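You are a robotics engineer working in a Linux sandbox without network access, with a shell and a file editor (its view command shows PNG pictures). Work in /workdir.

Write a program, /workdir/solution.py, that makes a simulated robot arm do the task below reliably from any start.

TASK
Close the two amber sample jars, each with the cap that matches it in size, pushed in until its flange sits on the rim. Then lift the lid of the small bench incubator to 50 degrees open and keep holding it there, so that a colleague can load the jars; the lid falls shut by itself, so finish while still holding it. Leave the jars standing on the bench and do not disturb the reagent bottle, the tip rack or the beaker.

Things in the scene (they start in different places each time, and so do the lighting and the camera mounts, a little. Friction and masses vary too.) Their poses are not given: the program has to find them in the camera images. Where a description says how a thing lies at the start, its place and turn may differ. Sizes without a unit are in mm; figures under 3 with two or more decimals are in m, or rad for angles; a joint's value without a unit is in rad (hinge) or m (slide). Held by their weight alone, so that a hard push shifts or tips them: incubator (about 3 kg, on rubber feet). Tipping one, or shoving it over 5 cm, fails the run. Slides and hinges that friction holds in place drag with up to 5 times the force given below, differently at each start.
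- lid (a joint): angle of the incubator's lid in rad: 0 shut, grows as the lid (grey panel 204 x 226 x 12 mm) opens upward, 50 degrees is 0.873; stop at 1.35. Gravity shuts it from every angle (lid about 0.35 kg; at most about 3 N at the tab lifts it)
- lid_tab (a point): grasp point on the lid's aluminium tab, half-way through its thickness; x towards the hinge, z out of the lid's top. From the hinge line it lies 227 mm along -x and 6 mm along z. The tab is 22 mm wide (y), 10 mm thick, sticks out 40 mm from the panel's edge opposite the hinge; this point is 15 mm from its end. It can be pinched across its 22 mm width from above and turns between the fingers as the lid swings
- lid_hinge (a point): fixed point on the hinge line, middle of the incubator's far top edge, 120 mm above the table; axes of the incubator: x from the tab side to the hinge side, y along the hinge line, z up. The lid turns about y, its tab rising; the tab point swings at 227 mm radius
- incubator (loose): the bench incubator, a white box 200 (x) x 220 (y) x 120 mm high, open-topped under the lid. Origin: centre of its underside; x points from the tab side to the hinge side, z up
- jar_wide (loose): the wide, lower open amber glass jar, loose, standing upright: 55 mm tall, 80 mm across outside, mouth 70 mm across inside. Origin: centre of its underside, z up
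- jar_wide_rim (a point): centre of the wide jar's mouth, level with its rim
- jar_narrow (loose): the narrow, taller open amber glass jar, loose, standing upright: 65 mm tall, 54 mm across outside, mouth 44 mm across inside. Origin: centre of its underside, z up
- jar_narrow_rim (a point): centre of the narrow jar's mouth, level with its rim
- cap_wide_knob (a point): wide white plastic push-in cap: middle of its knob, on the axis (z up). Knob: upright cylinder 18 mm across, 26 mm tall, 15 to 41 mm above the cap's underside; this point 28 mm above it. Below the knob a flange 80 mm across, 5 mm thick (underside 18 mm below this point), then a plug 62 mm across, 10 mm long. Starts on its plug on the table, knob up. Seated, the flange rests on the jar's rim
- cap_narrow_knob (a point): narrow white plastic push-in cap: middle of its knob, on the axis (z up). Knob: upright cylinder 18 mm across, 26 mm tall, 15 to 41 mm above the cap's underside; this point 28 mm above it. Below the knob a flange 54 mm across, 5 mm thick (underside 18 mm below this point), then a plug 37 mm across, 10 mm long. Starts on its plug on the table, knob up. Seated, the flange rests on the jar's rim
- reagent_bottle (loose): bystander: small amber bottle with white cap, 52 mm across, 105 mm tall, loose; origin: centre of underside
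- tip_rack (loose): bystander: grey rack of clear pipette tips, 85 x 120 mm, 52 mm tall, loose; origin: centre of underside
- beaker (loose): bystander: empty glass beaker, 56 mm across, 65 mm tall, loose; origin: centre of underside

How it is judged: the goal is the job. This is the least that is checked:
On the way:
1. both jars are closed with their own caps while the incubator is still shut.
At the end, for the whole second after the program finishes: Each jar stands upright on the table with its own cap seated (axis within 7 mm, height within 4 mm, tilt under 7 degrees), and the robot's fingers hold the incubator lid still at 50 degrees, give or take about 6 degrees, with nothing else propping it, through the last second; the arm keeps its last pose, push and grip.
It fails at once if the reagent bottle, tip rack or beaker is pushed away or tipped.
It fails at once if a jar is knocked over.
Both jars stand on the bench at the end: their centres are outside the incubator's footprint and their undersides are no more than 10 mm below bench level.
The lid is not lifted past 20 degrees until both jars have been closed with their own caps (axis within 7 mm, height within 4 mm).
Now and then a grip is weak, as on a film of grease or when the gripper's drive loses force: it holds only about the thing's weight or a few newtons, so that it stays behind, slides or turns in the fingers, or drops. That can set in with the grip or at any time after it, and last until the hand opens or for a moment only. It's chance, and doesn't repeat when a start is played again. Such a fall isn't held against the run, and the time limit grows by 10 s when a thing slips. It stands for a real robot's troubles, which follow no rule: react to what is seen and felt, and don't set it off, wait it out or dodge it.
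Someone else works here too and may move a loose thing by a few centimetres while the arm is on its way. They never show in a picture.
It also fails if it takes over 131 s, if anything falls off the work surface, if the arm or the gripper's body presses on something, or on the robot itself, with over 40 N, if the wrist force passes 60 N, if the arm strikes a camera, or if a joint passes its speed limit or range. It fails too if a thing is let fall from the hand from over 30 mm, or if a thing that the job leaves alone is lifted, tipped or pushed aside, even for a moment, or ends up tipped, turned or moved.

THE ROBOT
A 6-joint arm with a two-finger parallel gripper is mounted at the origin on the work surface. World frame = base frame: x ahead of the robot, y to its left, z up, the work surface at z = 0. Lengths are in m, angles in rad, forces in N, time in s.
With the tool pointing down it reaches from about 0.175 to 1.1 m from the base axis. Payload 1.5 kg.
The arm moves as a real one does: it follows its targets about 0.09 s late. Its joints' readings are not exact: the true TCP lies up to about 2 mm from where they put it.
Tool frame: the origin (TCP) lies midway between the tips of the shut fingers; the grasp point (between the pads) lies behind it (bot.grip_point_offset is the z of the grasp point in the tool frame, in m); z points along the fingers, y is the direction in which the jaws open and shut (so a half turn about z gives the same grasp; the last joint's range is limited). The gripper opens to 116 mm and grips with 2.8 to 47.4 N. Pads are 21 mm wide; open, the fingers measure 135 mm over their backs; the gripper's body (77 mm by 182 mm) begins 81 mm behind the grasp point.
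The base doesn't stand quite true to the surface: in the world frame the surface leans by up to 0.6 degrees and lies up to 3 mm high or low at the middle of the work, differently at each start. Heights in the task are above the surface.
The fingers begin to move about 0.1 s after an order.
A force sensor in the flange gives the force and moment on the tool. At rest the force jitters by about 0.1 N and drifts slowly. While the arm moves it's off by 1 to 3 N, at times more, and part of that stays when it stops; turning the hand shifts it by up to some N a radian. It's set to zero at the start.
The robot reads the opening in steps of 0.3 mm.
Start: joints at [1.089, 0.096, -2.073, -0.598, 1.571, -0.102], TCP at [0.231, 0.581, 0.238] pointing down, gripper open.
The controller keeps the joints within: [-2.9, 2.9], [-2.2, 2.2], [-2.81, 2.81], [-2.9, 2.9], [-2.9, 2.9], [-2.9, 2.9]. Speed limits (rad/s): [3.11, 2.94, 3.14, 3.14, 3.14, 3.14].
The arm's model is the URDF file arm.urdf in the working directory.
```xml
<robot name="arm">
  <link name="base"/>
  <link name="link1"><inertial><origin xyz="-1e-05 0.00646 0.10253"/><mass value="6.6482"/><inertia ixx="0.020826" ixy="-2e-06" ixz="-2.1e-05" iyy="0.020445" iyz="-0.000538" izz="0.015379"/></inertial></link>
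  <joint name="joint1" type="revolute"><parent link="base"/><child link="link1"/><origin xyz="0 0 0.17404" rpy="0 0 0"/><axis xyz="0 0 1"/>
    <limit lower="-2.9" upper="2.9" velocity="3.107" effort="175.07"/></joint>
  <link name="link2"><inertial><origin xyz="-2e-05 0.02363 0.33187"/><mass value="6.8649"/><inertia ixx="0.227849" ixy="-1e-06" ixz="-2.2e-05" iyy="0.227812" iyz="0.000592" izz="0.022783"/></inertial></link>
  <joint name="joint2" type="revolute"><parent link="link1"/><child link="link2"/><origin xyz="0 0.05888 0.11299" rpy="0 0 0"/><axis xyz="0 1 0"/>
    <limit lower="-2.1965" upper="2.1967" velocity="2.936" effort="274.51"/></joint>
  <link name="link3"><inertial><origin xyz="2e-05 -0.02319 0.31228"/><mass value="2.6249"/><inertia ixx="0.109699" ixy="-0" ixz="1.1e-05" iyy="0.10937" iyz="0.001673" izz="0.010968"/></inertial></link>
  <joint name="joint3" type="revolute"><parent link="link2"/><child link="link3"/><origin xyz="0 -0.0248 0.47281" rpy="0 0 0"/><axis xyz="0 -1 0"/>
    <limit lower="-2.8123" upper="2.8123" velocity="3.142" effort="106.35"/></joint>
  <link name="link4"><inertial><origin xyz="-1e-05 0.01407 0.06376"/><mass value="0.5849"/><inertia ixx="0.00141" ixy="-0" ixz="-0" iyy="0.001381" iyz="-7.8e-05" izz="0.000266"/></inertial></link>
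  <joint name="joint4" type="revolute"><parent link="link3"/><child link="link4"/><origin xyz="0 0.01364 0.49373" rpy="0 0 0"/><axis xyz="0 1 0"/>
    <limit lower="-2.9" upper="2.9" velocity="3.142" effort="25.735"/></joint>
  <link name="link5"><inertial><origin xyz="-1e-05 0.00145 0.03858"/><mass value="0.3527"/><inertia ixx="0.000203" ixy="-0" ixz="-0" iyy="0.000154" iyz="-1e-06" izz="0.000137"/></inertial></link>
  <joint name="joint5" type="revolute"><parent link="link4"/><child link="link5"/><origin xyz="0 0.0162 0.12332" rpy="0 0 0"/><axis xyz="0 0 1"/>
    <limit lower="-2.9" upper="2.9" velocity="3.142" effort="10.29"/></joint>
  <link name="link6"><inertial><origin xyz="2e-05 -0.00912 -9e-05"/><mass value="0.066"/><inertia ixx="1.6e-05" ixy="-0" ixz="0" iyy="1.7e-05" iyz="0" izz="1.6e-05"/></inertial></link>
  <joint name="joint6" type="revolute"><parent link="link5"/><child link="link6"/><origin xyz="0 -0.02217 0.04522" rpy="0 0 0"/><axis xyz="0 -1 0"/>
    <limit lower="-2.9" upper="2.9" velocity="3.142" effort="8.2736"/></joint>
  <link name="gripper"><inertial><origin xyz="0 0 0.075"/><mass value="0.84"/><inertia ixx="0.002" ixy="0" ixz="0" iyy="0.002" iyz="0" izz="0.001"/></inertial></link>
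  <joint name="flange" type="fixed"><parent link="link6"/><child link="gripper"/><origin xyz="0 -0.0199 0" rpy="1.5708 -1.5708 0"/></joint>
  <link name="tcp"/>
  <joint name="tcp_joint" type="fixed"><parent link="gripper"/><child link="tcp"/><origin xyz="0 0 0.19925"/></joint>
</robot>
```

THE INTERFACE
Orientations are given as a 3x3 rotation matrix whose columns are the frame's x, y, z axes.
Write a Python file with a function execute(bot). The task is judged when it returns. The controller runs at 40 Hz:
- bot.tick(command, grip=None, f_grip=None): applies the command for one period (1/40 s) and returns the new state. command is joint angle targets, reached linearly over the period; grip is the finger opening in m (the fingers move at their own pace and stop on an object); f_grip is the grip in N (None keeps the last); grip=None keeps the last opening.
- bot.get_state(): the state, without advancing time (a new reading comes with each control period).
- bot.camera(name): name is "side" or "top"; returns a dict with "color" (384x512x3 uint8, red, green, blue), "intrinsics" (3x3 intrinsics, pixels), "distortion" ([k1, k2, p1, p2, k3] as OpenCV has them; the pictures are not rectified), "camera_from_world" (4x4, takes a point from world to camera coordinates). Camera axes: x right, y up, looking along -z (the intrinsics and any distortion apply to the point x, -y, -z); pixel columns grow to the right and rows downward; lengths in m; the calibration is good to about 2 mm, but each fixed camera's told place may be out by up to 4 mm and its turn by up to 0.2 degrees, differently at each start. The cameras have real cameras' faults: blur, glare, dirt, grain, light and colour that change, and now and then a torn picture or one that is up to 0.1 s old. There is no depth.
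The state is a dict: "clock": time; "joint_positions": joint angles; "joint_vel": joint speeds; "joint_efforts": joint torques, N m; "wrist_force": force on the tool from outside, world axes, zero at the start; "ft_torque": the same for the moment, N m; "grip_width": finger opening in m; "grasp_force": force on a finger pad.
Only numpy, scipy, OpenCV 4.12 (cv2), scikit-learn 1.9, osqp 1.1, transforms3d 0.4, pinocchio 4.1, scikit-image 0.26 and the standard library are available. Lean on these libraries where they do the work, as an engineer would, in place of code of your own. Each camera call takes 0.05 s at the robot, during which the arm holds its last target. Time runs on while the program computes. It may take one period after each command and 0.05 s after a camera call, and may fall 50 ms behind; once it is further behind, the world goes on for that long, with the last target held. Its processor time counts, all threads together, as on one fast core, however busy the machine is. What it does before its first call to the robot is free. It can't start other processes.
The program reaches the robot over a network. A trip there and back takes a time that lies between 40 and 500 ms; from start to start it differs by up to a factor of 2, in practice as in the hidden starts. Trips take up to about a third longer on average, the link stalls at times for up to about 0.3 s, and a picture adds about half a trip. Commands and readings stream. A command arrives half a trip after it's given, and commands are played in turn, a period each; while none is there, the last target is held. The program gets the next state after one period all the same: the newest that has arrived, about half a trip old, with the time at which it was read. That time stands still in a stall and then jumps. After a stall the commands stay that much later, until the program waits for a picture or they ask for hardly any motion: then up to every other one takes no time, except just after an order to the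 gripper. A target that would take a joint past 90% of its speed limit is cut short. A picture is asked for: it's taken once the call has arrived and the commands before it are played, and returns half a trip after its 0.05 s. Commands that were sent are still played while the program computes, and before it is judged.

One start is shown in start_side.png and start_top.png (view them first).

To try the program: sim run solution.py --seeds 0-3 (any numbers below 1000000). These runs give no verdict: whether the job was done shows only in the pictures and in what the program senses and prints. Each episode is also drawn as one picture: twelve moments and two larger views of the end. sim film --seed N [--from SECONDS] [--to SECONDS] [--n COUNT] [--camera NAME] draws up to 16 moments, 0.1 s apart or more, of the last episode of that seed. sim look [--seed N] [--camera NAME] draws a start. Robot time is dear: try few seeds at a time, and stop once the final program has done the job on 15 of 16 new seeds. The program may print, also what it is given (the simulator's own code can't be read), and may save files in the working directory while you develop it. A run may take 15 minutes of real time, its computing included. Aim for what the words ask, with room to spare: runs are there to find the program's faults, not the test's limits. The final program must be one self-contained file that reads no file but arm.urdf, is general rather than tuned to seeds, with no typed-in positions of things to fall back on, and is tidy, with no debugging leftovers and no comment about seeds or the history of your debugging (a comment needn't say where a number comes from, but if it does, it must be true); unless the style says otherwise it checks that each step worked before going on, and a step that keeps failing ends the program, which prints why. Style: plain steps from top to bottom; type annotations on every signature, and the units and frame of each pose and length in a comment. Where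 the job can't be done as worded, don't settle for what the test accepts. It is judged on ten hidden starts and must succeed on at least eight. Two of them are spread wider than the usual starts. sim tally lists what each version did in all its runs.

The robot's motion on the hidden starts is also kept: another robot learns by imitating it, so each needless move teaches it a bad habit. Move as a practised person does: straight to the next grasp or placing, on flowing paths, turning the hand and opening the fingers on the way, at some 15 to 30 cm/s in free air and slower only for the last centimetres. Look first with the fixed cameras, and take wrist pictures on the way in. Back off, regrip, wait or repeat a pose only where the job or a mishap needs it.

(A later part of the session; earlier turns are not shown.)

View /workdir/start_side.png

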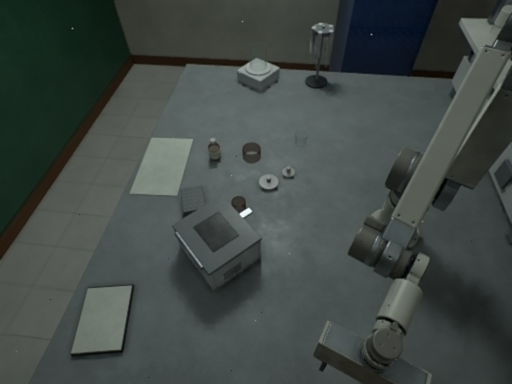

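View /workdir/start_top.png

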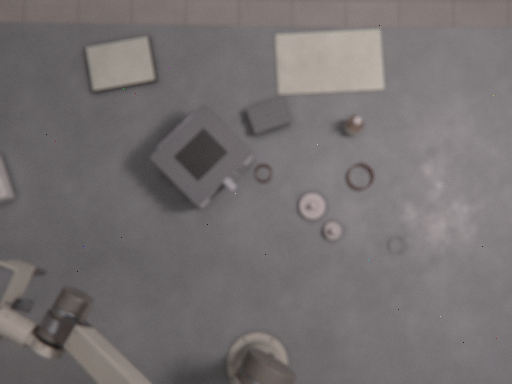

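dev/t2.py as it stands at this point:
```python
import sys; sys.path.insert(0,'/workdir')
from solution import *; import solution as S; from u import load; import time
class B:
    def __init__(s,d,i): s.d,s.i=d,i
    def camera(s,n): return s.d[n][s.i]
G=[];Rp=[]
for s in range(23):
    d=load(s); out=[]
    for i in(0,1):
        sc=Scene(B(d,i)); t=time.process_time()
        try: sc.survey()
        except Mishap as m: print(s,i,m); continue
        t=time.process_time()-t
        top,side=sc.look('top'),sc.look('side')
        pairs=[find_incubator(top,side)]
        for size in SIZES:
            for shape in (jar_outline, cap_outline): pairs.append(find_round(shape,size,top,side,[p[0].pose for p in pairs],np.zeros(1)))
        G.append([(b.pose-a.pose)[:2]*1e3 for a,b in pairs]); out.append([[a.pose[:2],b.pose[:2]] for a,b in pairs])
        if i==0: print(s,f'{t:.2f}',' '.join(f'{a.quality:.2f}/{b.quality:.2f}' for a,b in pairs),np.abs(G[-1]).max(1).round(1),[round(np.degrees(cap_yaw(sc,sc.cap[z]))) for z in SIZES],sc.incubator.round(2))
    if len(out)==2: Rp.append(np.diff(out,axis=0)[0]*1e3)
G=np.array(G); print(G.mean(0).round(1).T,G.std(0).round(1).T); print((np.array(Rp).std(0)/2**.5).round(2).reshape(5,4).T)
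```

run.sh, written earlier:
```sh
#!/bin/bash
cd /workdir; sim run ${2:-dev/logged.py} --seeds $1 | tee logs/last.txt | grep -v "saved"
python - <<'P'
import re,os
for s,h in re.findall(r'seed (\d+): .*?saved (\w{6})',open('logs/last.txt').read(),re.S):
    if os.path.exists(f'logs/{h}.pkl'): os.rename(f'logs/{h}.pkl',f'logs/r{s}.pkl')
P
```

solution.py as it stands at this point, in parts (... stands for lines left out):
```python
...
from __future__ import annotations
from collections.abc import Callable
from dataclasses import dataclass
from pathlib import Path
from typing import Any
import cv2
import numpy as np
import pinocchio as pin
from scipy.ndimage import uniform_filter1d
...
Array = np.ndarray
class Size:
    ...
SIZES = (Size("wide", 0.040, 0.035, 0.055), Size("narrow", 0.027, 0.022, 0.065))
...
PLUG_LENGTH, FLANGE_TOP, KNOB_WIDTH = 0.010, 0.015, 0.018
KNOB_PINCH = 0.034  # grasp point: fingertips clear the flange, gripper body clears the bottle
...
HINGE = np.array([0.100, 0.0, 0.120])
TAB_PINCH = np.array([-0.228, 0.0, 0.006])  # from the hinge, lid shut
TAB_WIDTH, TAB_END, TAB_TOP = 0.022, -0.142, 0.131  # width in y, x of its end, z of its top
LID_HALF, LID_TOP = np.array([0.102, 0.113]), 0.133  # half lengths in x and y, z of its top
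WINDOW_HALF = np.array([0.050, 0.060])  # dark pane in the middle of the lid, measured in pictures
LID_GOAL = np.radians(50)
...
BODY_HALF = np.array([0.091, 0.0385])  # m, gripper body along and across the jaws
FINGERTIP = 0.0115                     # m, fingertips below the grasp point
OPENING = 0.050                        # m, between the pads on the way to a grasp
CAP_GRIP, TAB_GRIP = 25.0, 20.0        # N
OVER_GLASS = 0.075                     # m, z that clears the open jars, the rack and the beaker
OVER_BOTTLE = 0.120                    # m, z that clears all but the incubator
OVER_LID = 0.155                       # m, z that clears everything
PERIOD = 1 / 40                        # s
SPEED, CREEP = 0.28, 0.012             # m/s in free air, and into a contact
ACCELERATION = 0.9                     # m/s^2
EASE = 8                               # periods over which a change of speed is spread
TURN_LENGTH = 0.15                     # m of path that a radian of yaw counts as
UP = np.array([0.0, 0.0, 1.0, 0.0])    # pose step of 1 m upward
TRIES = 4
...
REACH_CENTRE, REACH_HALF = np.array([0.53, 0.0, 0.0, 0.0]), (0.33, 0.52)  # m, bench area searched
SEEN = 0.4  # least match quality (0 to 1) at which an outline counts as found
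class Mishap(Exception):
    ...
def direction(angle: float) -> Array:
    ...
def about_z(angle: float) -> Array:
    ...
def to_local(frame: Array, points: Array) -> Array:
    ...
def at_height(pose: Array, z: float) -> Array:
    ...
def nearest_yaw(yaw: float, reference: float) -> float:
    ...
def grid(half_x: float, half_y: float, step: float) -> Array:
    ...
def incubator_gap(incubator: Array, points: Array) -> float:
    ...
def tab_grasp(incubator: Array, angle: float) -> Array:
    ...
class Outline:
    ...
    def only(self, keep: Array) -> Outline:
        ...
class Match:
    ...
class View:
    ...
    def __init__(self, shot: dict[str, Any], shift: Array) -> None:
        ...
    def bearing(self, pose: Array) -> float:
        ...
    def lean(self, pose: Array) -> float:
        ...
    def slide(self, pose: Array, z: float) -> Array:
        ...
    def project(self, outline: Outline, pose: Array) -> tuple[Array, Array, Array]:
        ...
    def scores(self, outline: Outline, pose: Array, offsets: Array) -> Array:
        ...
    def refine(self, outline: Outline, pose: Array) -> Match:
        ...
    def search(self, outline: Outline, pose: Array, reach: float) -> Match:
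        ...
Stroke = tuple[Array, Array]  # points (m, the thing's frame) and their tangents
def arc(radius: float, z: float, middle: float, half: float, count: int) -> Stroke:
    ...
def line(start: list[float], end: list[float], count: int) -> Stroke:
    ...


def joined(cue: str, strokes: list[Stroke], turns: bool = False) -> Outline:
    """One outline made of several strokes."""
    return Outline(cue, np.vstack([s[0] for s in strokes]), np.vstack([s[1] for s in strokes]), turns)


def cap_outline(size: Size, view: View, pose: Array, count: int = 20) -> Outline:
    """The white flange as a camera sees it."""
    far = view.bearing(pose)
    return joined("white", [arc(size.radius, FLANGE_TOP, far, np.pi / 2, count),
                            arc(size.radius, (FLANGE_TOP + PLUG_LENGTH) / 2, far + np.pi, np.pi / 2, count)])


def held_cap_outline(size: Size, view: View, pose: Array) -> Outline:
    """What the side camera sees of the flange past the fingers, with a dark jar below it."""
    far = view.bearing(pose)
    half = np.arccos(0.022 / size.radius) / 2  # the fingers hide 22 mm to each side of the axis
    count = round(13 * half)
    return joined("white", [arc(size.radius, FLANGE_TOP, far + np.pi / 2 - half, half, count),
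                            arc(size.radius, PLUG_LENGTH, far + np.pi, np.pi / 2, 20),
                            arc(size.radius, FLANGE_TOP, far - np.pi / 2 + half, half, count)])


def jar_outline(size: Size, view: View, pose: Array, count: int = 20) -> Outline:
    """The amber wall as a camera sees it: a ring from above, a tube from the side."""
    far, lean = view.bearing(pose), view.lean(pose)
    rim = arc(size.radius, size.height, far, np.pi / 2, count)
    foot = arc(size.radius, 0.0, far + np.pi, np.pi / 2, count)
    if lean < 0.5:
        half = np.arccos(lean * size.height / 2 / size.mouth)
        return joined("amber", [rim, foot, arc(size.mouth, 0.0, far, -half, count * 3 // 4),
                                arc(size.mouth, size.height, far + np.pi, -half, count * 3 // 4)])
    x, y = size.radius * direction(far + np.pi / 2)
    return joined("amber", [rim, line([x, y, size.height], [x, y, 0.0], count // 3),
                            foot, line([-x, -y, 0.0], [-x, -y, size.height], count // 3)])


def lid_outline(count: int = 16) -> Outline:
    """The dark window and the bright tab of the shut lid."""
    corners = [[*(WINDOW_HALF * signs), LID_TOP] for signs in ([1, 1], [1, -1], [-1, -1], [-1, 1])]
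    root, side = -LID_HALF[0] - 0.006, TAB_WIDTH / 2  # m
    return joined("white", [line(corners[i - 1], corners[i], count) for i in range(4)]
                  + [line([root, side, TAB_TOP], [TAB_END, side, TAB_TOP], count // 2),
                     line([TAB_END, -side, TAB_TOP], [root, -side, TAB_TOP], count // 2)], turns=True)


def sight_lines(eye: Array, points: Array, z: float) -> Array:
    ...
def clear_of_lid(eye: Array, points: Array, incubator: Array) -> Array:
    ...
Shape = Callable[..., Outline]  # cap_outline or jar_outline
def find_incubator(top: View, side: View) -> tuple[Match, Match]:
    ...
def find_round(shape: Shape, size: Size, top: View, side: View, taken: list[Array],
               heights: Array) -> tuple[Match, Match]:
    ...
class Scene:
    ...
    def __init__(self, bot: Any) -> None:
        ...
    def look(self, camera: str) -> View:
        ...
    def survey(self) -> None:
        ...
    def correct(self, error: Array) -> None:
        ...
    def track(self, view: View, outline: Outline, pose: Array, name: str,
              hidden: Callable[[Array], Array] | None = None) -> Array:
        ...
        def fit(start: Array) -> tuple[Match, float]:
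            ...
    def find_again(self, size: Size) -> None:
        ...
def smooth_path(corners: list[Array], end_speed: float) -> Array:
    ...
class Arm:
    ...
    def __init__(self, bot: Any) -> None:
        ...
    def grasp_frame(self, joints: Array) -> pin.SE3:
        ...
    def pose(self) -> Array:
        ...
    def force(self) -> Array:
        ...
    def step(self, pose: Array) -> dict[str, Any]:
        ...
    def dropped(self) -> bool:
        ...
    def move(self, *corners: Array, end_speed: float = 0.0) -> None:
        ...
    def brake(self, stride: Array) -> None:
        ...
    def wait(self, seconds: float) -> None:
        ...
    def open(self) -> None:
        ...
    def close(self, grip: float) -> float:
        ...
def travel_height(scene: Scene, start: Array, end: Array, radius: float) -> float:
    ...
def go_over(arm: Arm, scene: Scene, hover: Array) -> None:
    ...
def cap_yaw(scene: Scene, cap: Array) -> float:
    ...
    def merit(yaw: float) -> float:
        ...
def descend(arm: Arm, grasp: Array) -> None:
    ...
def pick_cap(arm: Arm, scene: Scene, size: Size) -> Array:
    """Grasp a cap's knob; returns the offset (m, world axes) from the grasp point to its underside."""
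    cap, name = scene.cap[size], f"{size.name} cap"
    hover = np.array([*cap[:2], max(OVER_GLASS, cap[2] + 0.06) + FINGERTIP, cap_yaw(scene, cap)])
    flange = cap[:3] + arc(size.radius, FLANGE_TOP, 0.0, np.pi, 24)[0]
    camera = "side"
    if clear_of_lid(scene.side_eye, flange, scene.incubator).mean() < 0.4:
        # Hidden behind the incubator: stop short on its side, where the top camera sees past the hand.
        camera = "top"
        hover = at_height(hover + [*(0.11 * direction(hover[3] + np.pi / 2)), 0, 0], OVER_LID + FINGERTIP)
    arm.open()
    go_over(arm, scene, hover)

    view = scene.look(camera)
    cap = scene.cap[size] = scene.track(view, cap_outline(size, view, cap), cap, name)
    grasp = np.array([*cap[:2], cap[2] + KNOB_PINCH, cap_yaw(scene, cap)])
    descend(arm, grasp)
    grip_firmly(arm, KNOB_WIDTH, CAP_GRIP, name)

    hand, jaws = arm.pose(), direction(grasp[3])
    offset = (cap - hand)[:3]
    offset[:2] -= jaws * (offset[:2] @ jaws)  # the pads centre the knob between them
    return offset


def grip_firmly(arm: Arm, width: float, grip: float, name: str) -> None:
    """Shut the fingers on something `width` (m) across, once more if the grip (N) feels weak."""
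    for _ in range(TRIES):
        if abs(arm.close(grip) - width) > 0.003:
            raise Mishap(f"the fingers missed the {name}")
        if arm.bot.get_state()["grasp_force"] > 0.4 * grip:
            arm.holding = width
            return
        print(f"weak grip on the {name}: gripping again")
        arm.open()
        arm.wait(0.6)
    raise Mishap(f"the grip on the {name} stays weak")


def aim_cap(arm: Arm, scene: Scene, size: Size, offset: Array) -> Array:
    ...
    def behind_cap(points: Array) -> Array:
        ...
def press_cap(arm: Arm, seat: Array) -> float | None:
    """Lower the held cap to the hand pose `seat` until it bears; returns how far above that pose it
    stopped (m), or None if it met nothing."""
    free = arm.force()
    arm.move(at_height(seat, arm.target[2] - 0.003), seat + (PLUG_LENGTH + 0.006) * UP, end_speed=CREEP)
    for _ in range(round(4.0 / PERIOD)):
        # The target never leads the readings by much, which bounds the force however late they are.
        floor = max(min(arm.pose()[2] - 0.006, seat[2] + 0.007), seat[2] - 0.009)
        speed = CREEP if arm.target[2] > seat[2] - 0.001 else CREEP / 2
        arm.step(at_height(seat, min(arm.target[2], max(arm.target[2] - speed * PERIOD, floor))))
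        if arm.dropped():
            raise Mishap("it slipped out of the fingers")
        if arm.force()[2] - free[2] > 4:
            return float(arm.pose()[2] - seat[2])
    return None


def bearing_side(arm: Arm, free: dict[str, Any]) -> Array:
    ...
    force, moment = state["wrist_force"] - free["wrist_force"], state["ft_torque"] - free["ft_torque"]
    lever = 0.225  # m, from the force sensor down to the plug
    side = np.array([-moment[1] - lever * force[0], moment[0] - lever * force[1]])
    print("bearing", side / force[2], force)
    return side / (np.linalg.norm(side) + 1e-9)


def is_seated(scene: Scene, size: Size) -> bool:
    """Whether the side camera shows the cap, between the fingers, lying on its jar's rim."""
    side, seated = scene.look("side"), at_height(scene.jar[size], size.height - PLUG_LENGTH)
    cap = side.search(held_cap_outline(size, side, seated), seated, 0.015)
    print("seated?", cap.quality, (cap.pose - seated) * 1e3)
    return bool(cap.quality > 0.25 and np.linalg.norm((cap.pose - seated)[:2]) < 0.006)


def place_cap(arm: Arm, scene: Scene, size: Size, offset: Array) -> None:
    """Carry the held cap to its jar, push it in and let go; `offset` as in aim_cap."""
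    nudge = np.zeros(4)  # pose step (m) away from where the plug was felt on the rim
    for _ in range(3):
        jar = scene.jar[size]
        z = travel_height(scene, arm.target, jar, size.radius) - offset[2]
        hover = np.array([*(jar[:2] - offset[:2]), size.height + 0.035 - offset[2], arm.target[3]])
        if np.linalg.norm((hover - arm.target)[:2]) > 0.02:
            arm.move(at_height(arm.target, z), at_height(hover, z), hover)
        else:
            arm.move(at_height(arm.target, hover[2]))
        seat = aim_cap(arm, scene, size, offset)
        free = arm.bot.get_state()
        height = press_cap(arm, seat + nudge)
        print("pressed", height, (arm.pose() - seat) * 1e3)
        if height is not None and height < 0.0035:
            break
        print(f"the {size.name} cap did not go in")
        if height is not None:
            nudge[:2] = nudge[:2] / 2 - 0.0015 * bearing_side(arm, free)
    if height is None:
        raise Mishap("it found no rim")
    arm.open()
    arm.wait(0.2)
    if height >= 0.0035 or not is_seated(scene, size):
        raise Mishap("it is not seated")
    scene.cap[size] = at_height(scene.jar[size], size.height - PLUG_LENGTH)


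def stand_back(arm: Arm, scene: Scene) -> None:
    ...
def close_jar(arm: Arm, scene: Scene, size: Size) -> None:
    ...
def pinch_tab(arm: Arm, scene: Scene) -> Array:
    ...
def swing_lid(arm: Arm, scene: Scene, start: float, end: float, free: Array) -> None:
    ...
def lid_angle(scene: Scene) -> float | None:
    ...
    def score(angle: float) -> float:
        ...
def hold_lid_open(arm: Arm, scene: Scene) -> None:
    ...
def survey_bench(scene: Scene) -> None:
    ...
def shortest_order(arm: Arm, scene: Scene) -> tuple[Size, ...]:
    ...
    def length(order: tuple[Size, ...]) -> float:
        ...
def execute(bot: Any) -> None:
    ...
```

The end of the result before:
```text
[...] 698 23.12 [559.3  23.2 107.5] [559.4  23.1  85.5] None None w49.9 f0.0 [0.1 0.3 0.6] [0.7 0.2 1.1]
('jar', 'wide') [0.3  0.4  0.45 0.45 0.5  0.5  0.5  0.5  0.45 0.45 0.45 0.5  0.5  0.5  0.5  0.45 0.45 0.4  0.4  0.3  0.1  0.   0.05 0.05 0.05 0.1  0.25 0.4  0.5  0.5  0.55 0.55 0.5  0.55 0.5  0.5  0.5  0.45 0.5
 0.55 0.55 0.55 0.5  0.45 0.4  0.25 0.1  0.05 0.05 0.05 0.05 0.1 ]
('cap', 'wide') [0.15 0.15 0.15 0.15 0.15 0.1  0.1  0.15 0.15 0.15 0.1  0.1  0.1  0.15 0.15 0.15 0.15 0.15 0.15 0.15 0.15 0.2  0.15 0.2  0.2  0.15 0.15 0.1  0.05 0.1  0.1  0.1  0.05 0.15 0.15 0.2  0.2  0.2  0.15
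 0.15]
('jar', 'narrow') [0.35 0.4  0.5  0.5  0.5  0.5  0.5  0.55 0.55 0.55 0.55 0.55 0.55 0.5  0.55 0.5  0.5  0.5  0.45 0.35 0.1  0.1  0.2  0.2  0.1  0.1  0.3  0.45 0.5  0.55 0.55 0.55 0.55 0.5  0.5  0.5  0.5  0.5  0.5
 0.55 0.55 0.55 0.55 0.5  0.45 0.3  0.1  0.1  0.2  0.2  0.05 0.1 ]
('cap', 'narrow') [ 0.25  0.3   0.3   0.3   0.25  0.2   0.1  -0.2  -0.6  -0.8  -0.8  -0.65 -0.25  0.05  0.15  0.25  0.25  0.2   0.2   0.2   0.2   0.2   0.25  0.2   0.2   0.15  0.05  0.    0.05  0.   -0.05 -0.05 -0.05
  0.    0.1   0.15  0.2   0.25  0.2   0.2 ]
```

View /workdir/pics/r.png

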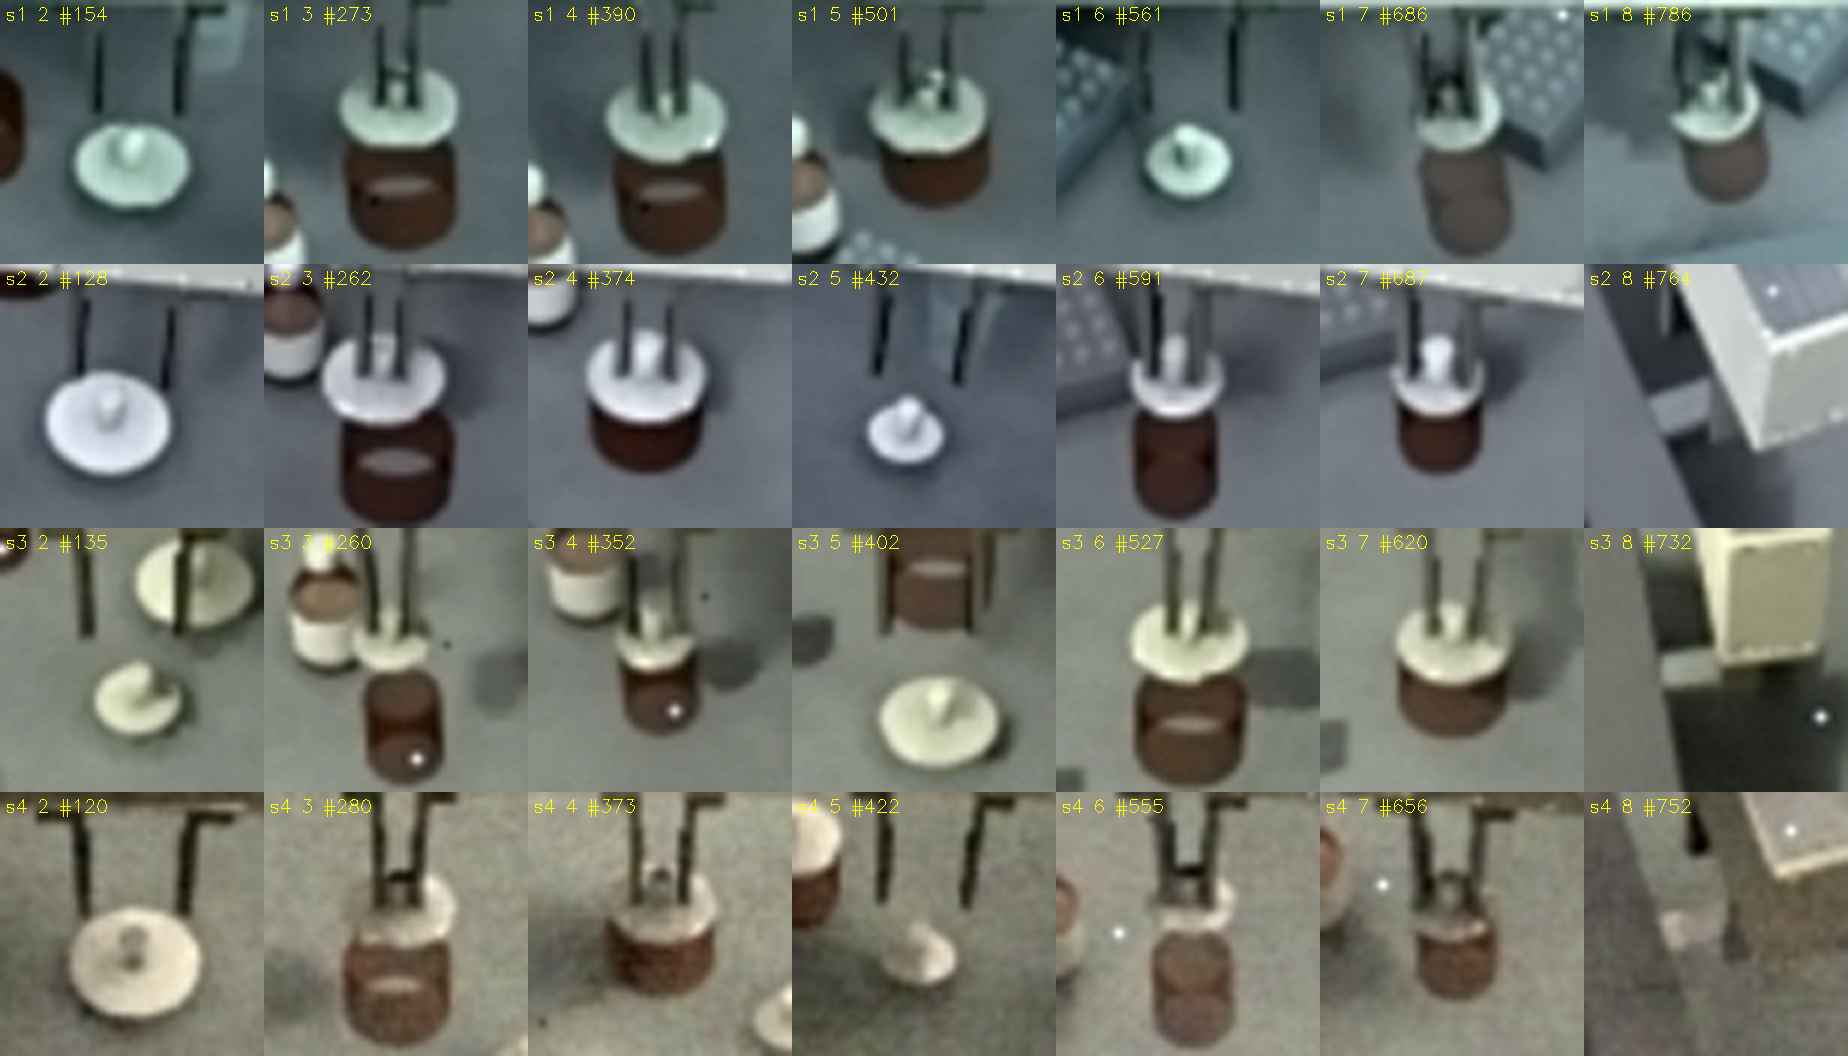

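```bash
cd /workdir; cat > dev/ed.py <<'E'
s=open('/workdir/solution.py').read()
def rep(a,b):
    global s
    assert s.count(a)==1,(s.count(a),a)
    s=s.replace(a,b)
def block(start,end,new):
    global s
    i=s.index(start); j=s.index(end,i); s=s[:i]+new+s[j:]
def save(): open('/workdir/solution.py','w').write(s)
E
cd dev; python - <<'E'
from ed import *
block('def cap_outline','def held_cap_outline','''def cap_outline(size: Size, view: View, pose: Array, count: int = 20) -> Outline:
    """The white flange as a camera sees it, less the stretch that the knob covers."""
    far = view.bearing(pose)
    outline = joined("white", [arc(size.radius, FLANGE_TOP, far, np.pi / 2, count),
                               arc(size.radius, PLUG_LENGTH + 0.0025, far + np.pi, np.pi / 2, count)])
    knob_top = 0.026 * view.lean(pose) * direction(far)  # m, its place on the flange as seen
    return outline.only(np.linalg.norm(outline.points[:, :2] - knob_top, axis=1) > 0.014)


''')
block('    far, lean = view.bearing(pose), view.lean(pose)','def lid_outline','''    far, lean = view.bearing(pose), view.lean(pose)
    inset = 0.0 if lean < 0.5 else 0.0025  # m, how much shorter the tube looks at each end
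    rim = arc(size.radius, size.height - inset, far, np.pi / 2, count)
    foot = arc(size.radius, inset, far + np.pi, np.pi / 2, count)
    if lean < 0.5:
        half = np.arccos(lean * size.height / 2 / size.mouth)
        return joined("amber", [rim, foot, arc(size.mouth, 0.0, far, -half, count * 3 // 4),
                                arc(size.mouth, size.height, far + np.pi, -half, count * 3 // 4)])
    x, y = size.radius * direction(far + np.pi / 2)
    return joined("amber", [rim, line([x, y, size.height], [x, y, 0.0], count // 3),
                            foot, line([-x, -y, 0.0], [-x, -y, size.height], count // 3)])


''')
rep('seat[2] - 0.009)','seat[2] - 0.013)')
rep('''    arm.open()
    arm.wait(0.2)
    if height >=''','''    arm.open()
    arm.move(at_height(arm.target, arm.pose()[2]))  # takes the push off while the fingers part
    if height >=''')
block('def is_seated','def place_cap','''def is_seated(scene: Scene, size: Size) -> bool:
    """Whether the side camera shows the near edge of the cap's flange lying on its jar's rim."""
    side, seated = scene.look("side"), at_height(scene.jar[size], size.height - PLUG_LENGTH)
    edge = joined("white", [arc(size.radius, PLUG_LENGTH, side.bearing(seated) + np.pi, 1.3, 20)])
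    cap = side.search(edge, seated, 0.015)
    print("seated?", cap.quality, (cap.pose - seated) * 1e3)
    return bool(cap.quality > 0.3 and np.linalg.norm((cap.pose - seated)[:2]) < 0.0065)


''')
save()
E
python t2.py | tail -8; cd ..; dev/run.sh 5-12
```

```text
22 0.24 0.76/0.88 0.59/0.71 0.89/0.93 0.63/0.85 0.83/0.84 [1.2 0.4 0.8 0.6 0.1] [5, 8] [0.57 0.25 0.   0.78]
[[-0.4 -0.1  0.2 -0.3  0.4]
 [ 0.2 -0.2 -0.  -0.4 -0. ]] [[1.  0.7 0.4 0.7 0.6]
 [2.1 0.8 0.6 1.1 1. ]]
[[0.2  0.13 0.11 0.3  0.17]
 [0.15 0.17 0.11 0.46 0.22]
 [0.1  0.11 0.12 0.12 0.1 ]
 [0.06 0.07 0.06 0.09 0.09]]
seed 5: ran (31.0 s, 0.4 s of it while the program computed)
  peaks (forces smoothed over 0.04 s; joint_speed as a share of its limit): {'wrist_N': 20.47, 'joint_speed': 0.36}
  printed:
    [5.2 #132] track narrow cap 0.9187 1.0 [-0.137 -0.192  0.     0.   ] 0.9158 1.0 [-0.079 -0.17   0.     0.   ]
    [9.3 #273] track narrow jar 0.8332 0.7692 [ 0.129 -0.043  0.     0.   ] 0.8346 0.7692 [ 0.139 -0.046  0.     0.   ]
    [9.3 #273] held 0.7386 0.0012 0.0012 [0.446 0.929 0.008 1.957]
    [11.9 #377] pressed -0.0025 [ 0.41  -0.42  -2.475 -0.19 ]
    [12.7 #389] seated? 0.7392 [2.548 0.744 0.    0.   ]
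    [14.4 #434] track wide cap 0.9275 1.0 [0.152 0.209 0.    0.   ] 0.9265 1.0 [0.141 0.228 0.    0.   ]
    [18.1 #561] track wide jar 0.8661 0.6923 [ 0.084 -0.036  0.     0.   ] 0.8672 0.6923 [ 0.092 -0.082  0.     0.   ]
    [18.1 #561] held 0.8518 -0.0004 0.0015 [ 1.903 -0.328  2.363  0.601]
    [20.4 #652] pressed -0.0005 [ 0.414 -0.306 -0.463 -0.205]
    [21.2 #664] seated? 0.8839 [ 1.572 -0.036  0.     0.   ]
    [24.2 #764] track incubator 0.7985 1.0 [-0.243 -0.811  0.    -3.868] 0.8019 1.0 [-0.267 -0.84   0.    -3.865]
    [25.6 #818] tab -0.0001 2.4625 0.0001
    [29.5 #954] lid 50.0 0.6688291
    [29.5 #954] done: both jars are closed and the lid is held open
seed 6: ran (30.44 s, 0.34 s of it while the program computed)
  peaks (forces smoothed over 0.04 s; joint_speed as a share of its limit): {'wrist_N': 17.64, 'joint_speed': 0.36}
  printed:
    [4.2 #114] track wide cap 0.8338 1.0 [-0.015 -0.236  0.     0.   ] 0.8369 1.0 [-0.023 -0.246  0.     0.   ]
    [7.8 #242] track wide jar 0.8785 0.6538 [-0.009 -0.189  0.     0.   ] 0.8814 0.6538 [-0.069 -0.099  0.     0.   ]
    [7.8 #242] held 0.503 -0.0001 0.0012 [-0.276  0.423  1.005  0.662]
    [10.2 #336] pressed -0.0017 [ 0.328 -0.331 -1.719 -0.413]
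    [10.9 #348] seated? 0.8111 [2.882 0.379 0.    0.   ]
    [13.3 #423] track narrow cap 0.8207 1.0 [0.033 0.064 0.    0.   ] 0.8226 1.0 [0.052 0.088 0.    0.   ]
    [16.9 #551] track narrow jar 0.842 0.9231 [-0.032 -0.078  0.     0.   ] 0.845 0.9038 [-0.021 -0.     0.     0.   ]
    [16.9 #551] held 0.3858 -0.0007 0.0045 [ 0.378 -0.585  1.782 -0.231]
    [19.4 #653] pressed -0.0017 [ 0.323 -0.271 -1.698  0.035]
    [20.5 #665] seated? 0.5622 [-0.283 -0.885  0.     0.   ]
    [24.0 #784] track incubator 0.7833 1.0 [ 0.18   0.067  0.    -1.128] 0.7828 1.0 [ 0.183  0.073  0.    -1.175]
    [25.3 #835] tab -0.0001 1.4424 -0.0001
    [29.0 #968] lid 51.0 0.6157447
    [29.0 #968] done: both jars are closed and the lid is held open
seed 7: ran (32.37 s, 0.23 s of it while the program computed)
  peaks (forces smoothed over 0.04 s; joint_speed as a share of its limit): {'wrist_N': 22.83, 'joint_speed': 0.42}
  printed:
    [4.7 #120] track wide cap 0.8591 1.0 [ 0.093 -0.114  0.     0.   ] 0.86 1.0 [ 0.127 -0.108  0.     0.   ]
    [9.3 #285] track wide jar 0.7689 0.7115 [0.013 0.522 0.    0.   ] 0.7709 0.7115 [0.063 0.449 0.    0.   ]
    [9.3 #285] held 0.6606 0.0039 -0.0004 [0.137 0.336 1.004 0.532]
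    [12.4 #406] pressed -0.0032 [ 0.135 -0.375 -3.193 -0.277]
    [13.4 #419] seated? 0.804 [ 1.394 -0.591  0.     0.   ]
    [15.5 #480] track narrow cap 0.7834 1.0 [0.052 0.469 0.    0.   ] 0.7821 1.0 [0.012 0.464 0.    0.   ]
    [19.9 #632] track narrow jar 0.7993 0.6923 [ 0.012 -1.112  0.     0.   ] 0.8245 0.6538 [ 0.155 -1.246  0.     0.   ]
    [19.9 #632] held 0.6159 -0.0007 0.001 [-0.057  0.642  0.441  0.884]
    [21.9 #715] pressed 0.0024 [ 0.538 -0.161  2.362 -0.544]
    [22.8 #728] seated? 0.7323 [ 3.343 -2.321  0.     0.   ]
    [25.6 #819] track incubator 0.7404 1.0 [-0.015 -0.41   0.    -1.187] 0.7405 1.0 [-0.022 -0.441  0.    -1.53 ]
    [27.0 #873] tab -0.0001 2.4798 0.0003
    [30.9 #1009] lid 49.5 0.6343893
    [30.9 #1009] done: both jars are closed and the lid is held open
seed 8: stopped at 23.67 s: the force at the wrist passed 60 N (23.67 s, 0.32 s of it while the program computed)
  peaks (forces smoothed over 0.04 s; joint_speed as a share of its limit): {'wrist_N': 71.97, 'joint_speed': 0.3}; upsets: ['cap_wide was moved 16 mm at 3.5 s']
  printed:
    [4.4 #114] track wide cap 0.9085 1.0 [ 9.105 13.411  0.     0.   ] 0.9092 1.0 [ 9.057 13.404  0.     0.   ]
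    [8.0 #246] track wide jar 0.8799 0.6731 [-0.059 -0.407  0.     0.   ] 0.8792 0.6731 [-0.049 -0.475  0.     0.   ]
    [8.0 #246] held 0.5722 0.0003 0.0022 [1.903 0.069 2.632 0.736]
    [10.2 #333] pressed -0.0008 [ 0.146 -0.271 -0.775 -0.091]
    [10.9 #345] seated? 0.6975 [ 1.924 -2.834  0.     0.   ]
    [12.9 #409] track narrow cap 0.7438 1.0 [-0.019 -0.891  0.     0.   ] 0.7426 1.0 [-0.036 -0.871  0.     0.   ]
    [16.2 #526] track narrow jar 0.863 0.7885 [0.028 0.127 0.    0.   ] 0.863 0.7885 [0.01  0.158 0.    0.   ]
    [16.2 #526] held 0.3645 -0.0335 -0.0139 [ 1.02  -0.516  2.491  0.481]
    [18.9 #633] pressed -0.003 [ 0.383 -0.358 -2.952 -0.072]
    [19.5 #645] seated? 0.3694 [-3.673 -1.615  0.     0.   ]
    [23.0 #767] track incubator 0.7308 1.0 [-0.085  0.61   0.     2.444] 0.7301 1.0 [-0.082  0.611  0.     2.455]
seed 9: ran (31.83 s, 0.33 s of it while the program computed)
  peaks (forces smoothed over 0.04 s; joint_speed as a share of its limit): {'wrist_N': 19.16, 'joint_speed': 0.33}; upsets: ['cap_wide was moved 22 mm at 4.5 s']
  printed:
    [5.5 #148] track narrow cap 0.8432 1.0 [-0.032 -0.219  0.     0.   ] 0.8435 1.0 [-0.077 -0.297  0.     0.   ]
    [9.5 #282] track narrow jar 0.8352 0.8077 [-0.003  0.511  0.     0.   ] 0.8355 0.8077 [0.016 0.457 0.    0.   ]
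    [9.5 #282] held 0.686 0.0066 -0.0028 [-0.33   0.885  0.2    0.609]
    [11.8 #376] pressed 0.0001 [ 0.261 -0.771  0.055 -0.495]
    [12.7 #389] seated? 0.6774 [ 0.346 -2.173  0.     0.   ]
    [15.0 #458] track wide cap 0.9121 1.0 [-18.818 -10.664   0.      0.   ] 0.9112 1.0 [-18.82  -10.675   0.      0.   ]
    [19.1 #598] track wide jar 0.906 0.6538 [ 0.11  -0.912  0.     0.   ] 0.9058 0.6538 [ 0.104 -0.923  0.     0.   ]
    [19.1 #598] held 0.8275 -0.0032 0.0025 [ 1.48  -0.449  2.163 -0.278]
    [21.7 #700] pressed -0.0018 [ 0.237  0.131 -1.755  0.22 ]
    [22.6 #712] seated? 0.8778 [1.094 0.786 0.    0.   ]
    [24.9 #782] track incubator 0.8122 1.0 [-0.725 -0.309  0.     1.824] 0.8106 1.0 [-0.702 -0.295  0.     1.457]
    [26.3 #838] tab 0.0001 -0.4763 -0.0003
    [30.3 #975] lid 50.0 0.60550094
    [30.3 #975] done: both jars are closed and the lid is held open
seed 10: ran (30.21 s, 0.33 s of it while the program computed)
  peaks (forces smoothed over 0.04 s; joint_speed as a share of its limit): {'wrist_N': 15.76, 'joint_speed': 0.43}
  printed:
    [4.9 #136] track wide cap 0.8984 0.925 [-0.258  0.133  0.     0.   ] 0.8962 0.925 [-0.218  0.074  0.     0.   ]
    [8.7 #269] track wide jar 0.8232 0.6923 [ 0.022 -0.18   0.     0.   ] 0.8235 0.6923 [ 0.024 -0.201  0.     0.   ]
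    [8.7 #269] held 0.7202 0.0005 -0.0019 [0.15  0.472 0.376 0.74 ]
    [11.1 #362] pressed -0.0012 [ 0.26  -0.33  -1.239 -0.179]
    [11.8 #374] seated? 0.8572 [ 0.874 -1.46   0.     0.   ]
    [13.5 #420] track narrow cap 0.8471 1.0 [-0.443  0.641  0.     0.   ] 0.8498 1.0 [-0.43   0.582  0.     0.   ]
    [17.8 #568] track narrow jar 0.8362 0.4038 [-1.168  2.389  0.     0.   ] 0.8182 0.4038 [-1.902  4.462  0.     0.   ]
    [17.8 #568] held 0.7375 -0.002 0.0 [-0.047  0.534  0.815  0.719]
    [20.2 #666] pressed -0.0016 [ 0.497  0.049 -1.598  0.149]
    [21.0 #678] seated? 0.7469 [ 2.426 -0.557  0.     0.   ]
    [23.6 #760] track incubator 0.6799 1.0 [-0.379 -0.483  0.    19.986] 0.6812 1.0 [-0.368 -0.469  0.    20.953]
    [24.9 #813] tab 0.0001 0.4975 0.0003
    [28.8 #948] lid 52.0 0.5522361
    [28.8 #948] done: both jars are closed and the lid is held open
seed 11: ran (31.07 s, 0.51 s of it while the program computed)
  peaks (forces smoothed over 0.04 s; joint_speed as a share of its limit): {'wrist_N': 26.03, 'joint_speed': 0.48}
  printed:
    [4.9 #120] track wide cap 0.6759 0.525 [0.349 0.005 0.    0.   ] 0.1918 0.725 [ 16.626 -62.49    0.      0.   ]
    [8.9 #256] track wide jar 0.9064 0.6731 [-0.083 -0.75   0.     0.   ] 0.9076 0.6731 [-0.141 -0.839  0.     0.   ]
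    [8.9 #256] held 0.4383 0.0018 0.0022 [ 0.705 -0.076  1.24   0.41 ]
    [11.1 #346] pressed 0.0003 [ 0.481 -0.126  0.296  0.36 ]
    [12.0 #359] seated? 0.69 [ 0.791 -0.132  0.     0.   ]
    [14.0 #410] track narrow cap 0.7138 1.0 [-0.379  0.623  0.     0.   ] 0.7156 1.0 [-0.19   0.413  0.     0.   ]
    [17.6 #531] track narrow jar 0.8473 0.75 [-0.402  0.056  0.     0.   ] 0.8487 0.75 [-0.373  0.115  0.     0.   ]
    [17.6 #531] held 0.4031 -0.0042 0.001 [-0.893 -0.432 -0.658 -1.074]
    [20.0 #628] pressed -0.0002 [ 0.665 -0.121 -0.152  0.172]
    [20.9 #640] seated? 0.536 [3.055 0.083 0.    0.   ]
    [24.1 #743] track incubator 0.6058 1.0 [0.073 0.099 0.    9.257] 0.6068 1.0 [0.064 0.11  0.    9.578]
    [25.5 #798] tab 0.0001 7.4197 0.001
    [29.5 #935] lid 49.5 0.3479392
    [29.5 #935] done: both jars are closed and the lid is held open
seed 12: ran (29.92 s, 0.44 s of it while the program computed)
  peaks (forces smoothed over 0.04 s; joint_speed as a share of its limit): {'wrist_N': 17.7, 'joint_speed': 0.4}
  printed:
    [4.8 #140] track wide cap 0.8667 1.0 [-0.043 -0.059  0.     0.   ] 0.8647 1.0 [-0.099 -0.099  0.     0.   ]
    [8.8 #282] track wide jar 0.867 0.6923 [0.182 0.041 0.    0.   ] 0.8683 0.6923 [0.087 0.107 0.    0.   ]
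    [8.8 #282] held 0.7048 0.0029 0.0009 [-0.235  0.546  0.601  0.911]
    [10.8 #362] pressed 0.0013 [ 0.393 -0.18   1.278 -0.076]
    [11.5 #374] seated? 0.7997 [ 3.939 -2.272  0.     0.   ]
    [13.7 #444] track narrow cap 0.6354 1.0 [ 1.477 -1.173  0.     0.   ] 0.6328 1.0 [ 1.515 -1.223  0.     0.   ]
    [17.7 #589] track narrow jar 0.9029 0.7308 [-0.226  0.111  0.     0.   ] 0.9029 0.7308 [-0.211  0.09   0.     0.   ]
    [17.7 #589] held 0.4689 0.0007 0.0014 [0.939 0.24  0.697 1.165]
    [19.9 #679] pressed -0.0015 [ 0.271 -0.251 -1.541 -0.343]
    [20.6 #690] seated? 0.6037 [ 1.398 -0.926  0.     0.   ]
    [23.3 #787] track incubator 0.7358 1.0 [-1.372  2.045  0.     7.728] 0.7367 1.0 [-1.41  2.07  0.    8.34]
    [24.5 #835] tab 0.003 7.8032 0.0041
    [28.5 #980] lid 48.5 0.5254004
    [28.5 #980] done: both jars are closed and the lid is held open
seed 5 drawn, picture: /workdir/pics/film_39_5.png
seed 6 drawn, picture: /workdir/pics/film_39_6.png
seed 7 drawn, picture: /workdir/pics/film_39_7.png
seed 8 drawn, picture: /workdir/pics/film_39_8.png
seed 9 drawn, picture: /workdir/pics/film_39_9.png
seed 10 drawn, picture: /workdir/pics/film_39_10.png
seed 11 drawn, picture: /workdir/pics/film_39_11.png
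seed 12 drawn, picture: /workdir/pics/film_39_12.png
8 run
```

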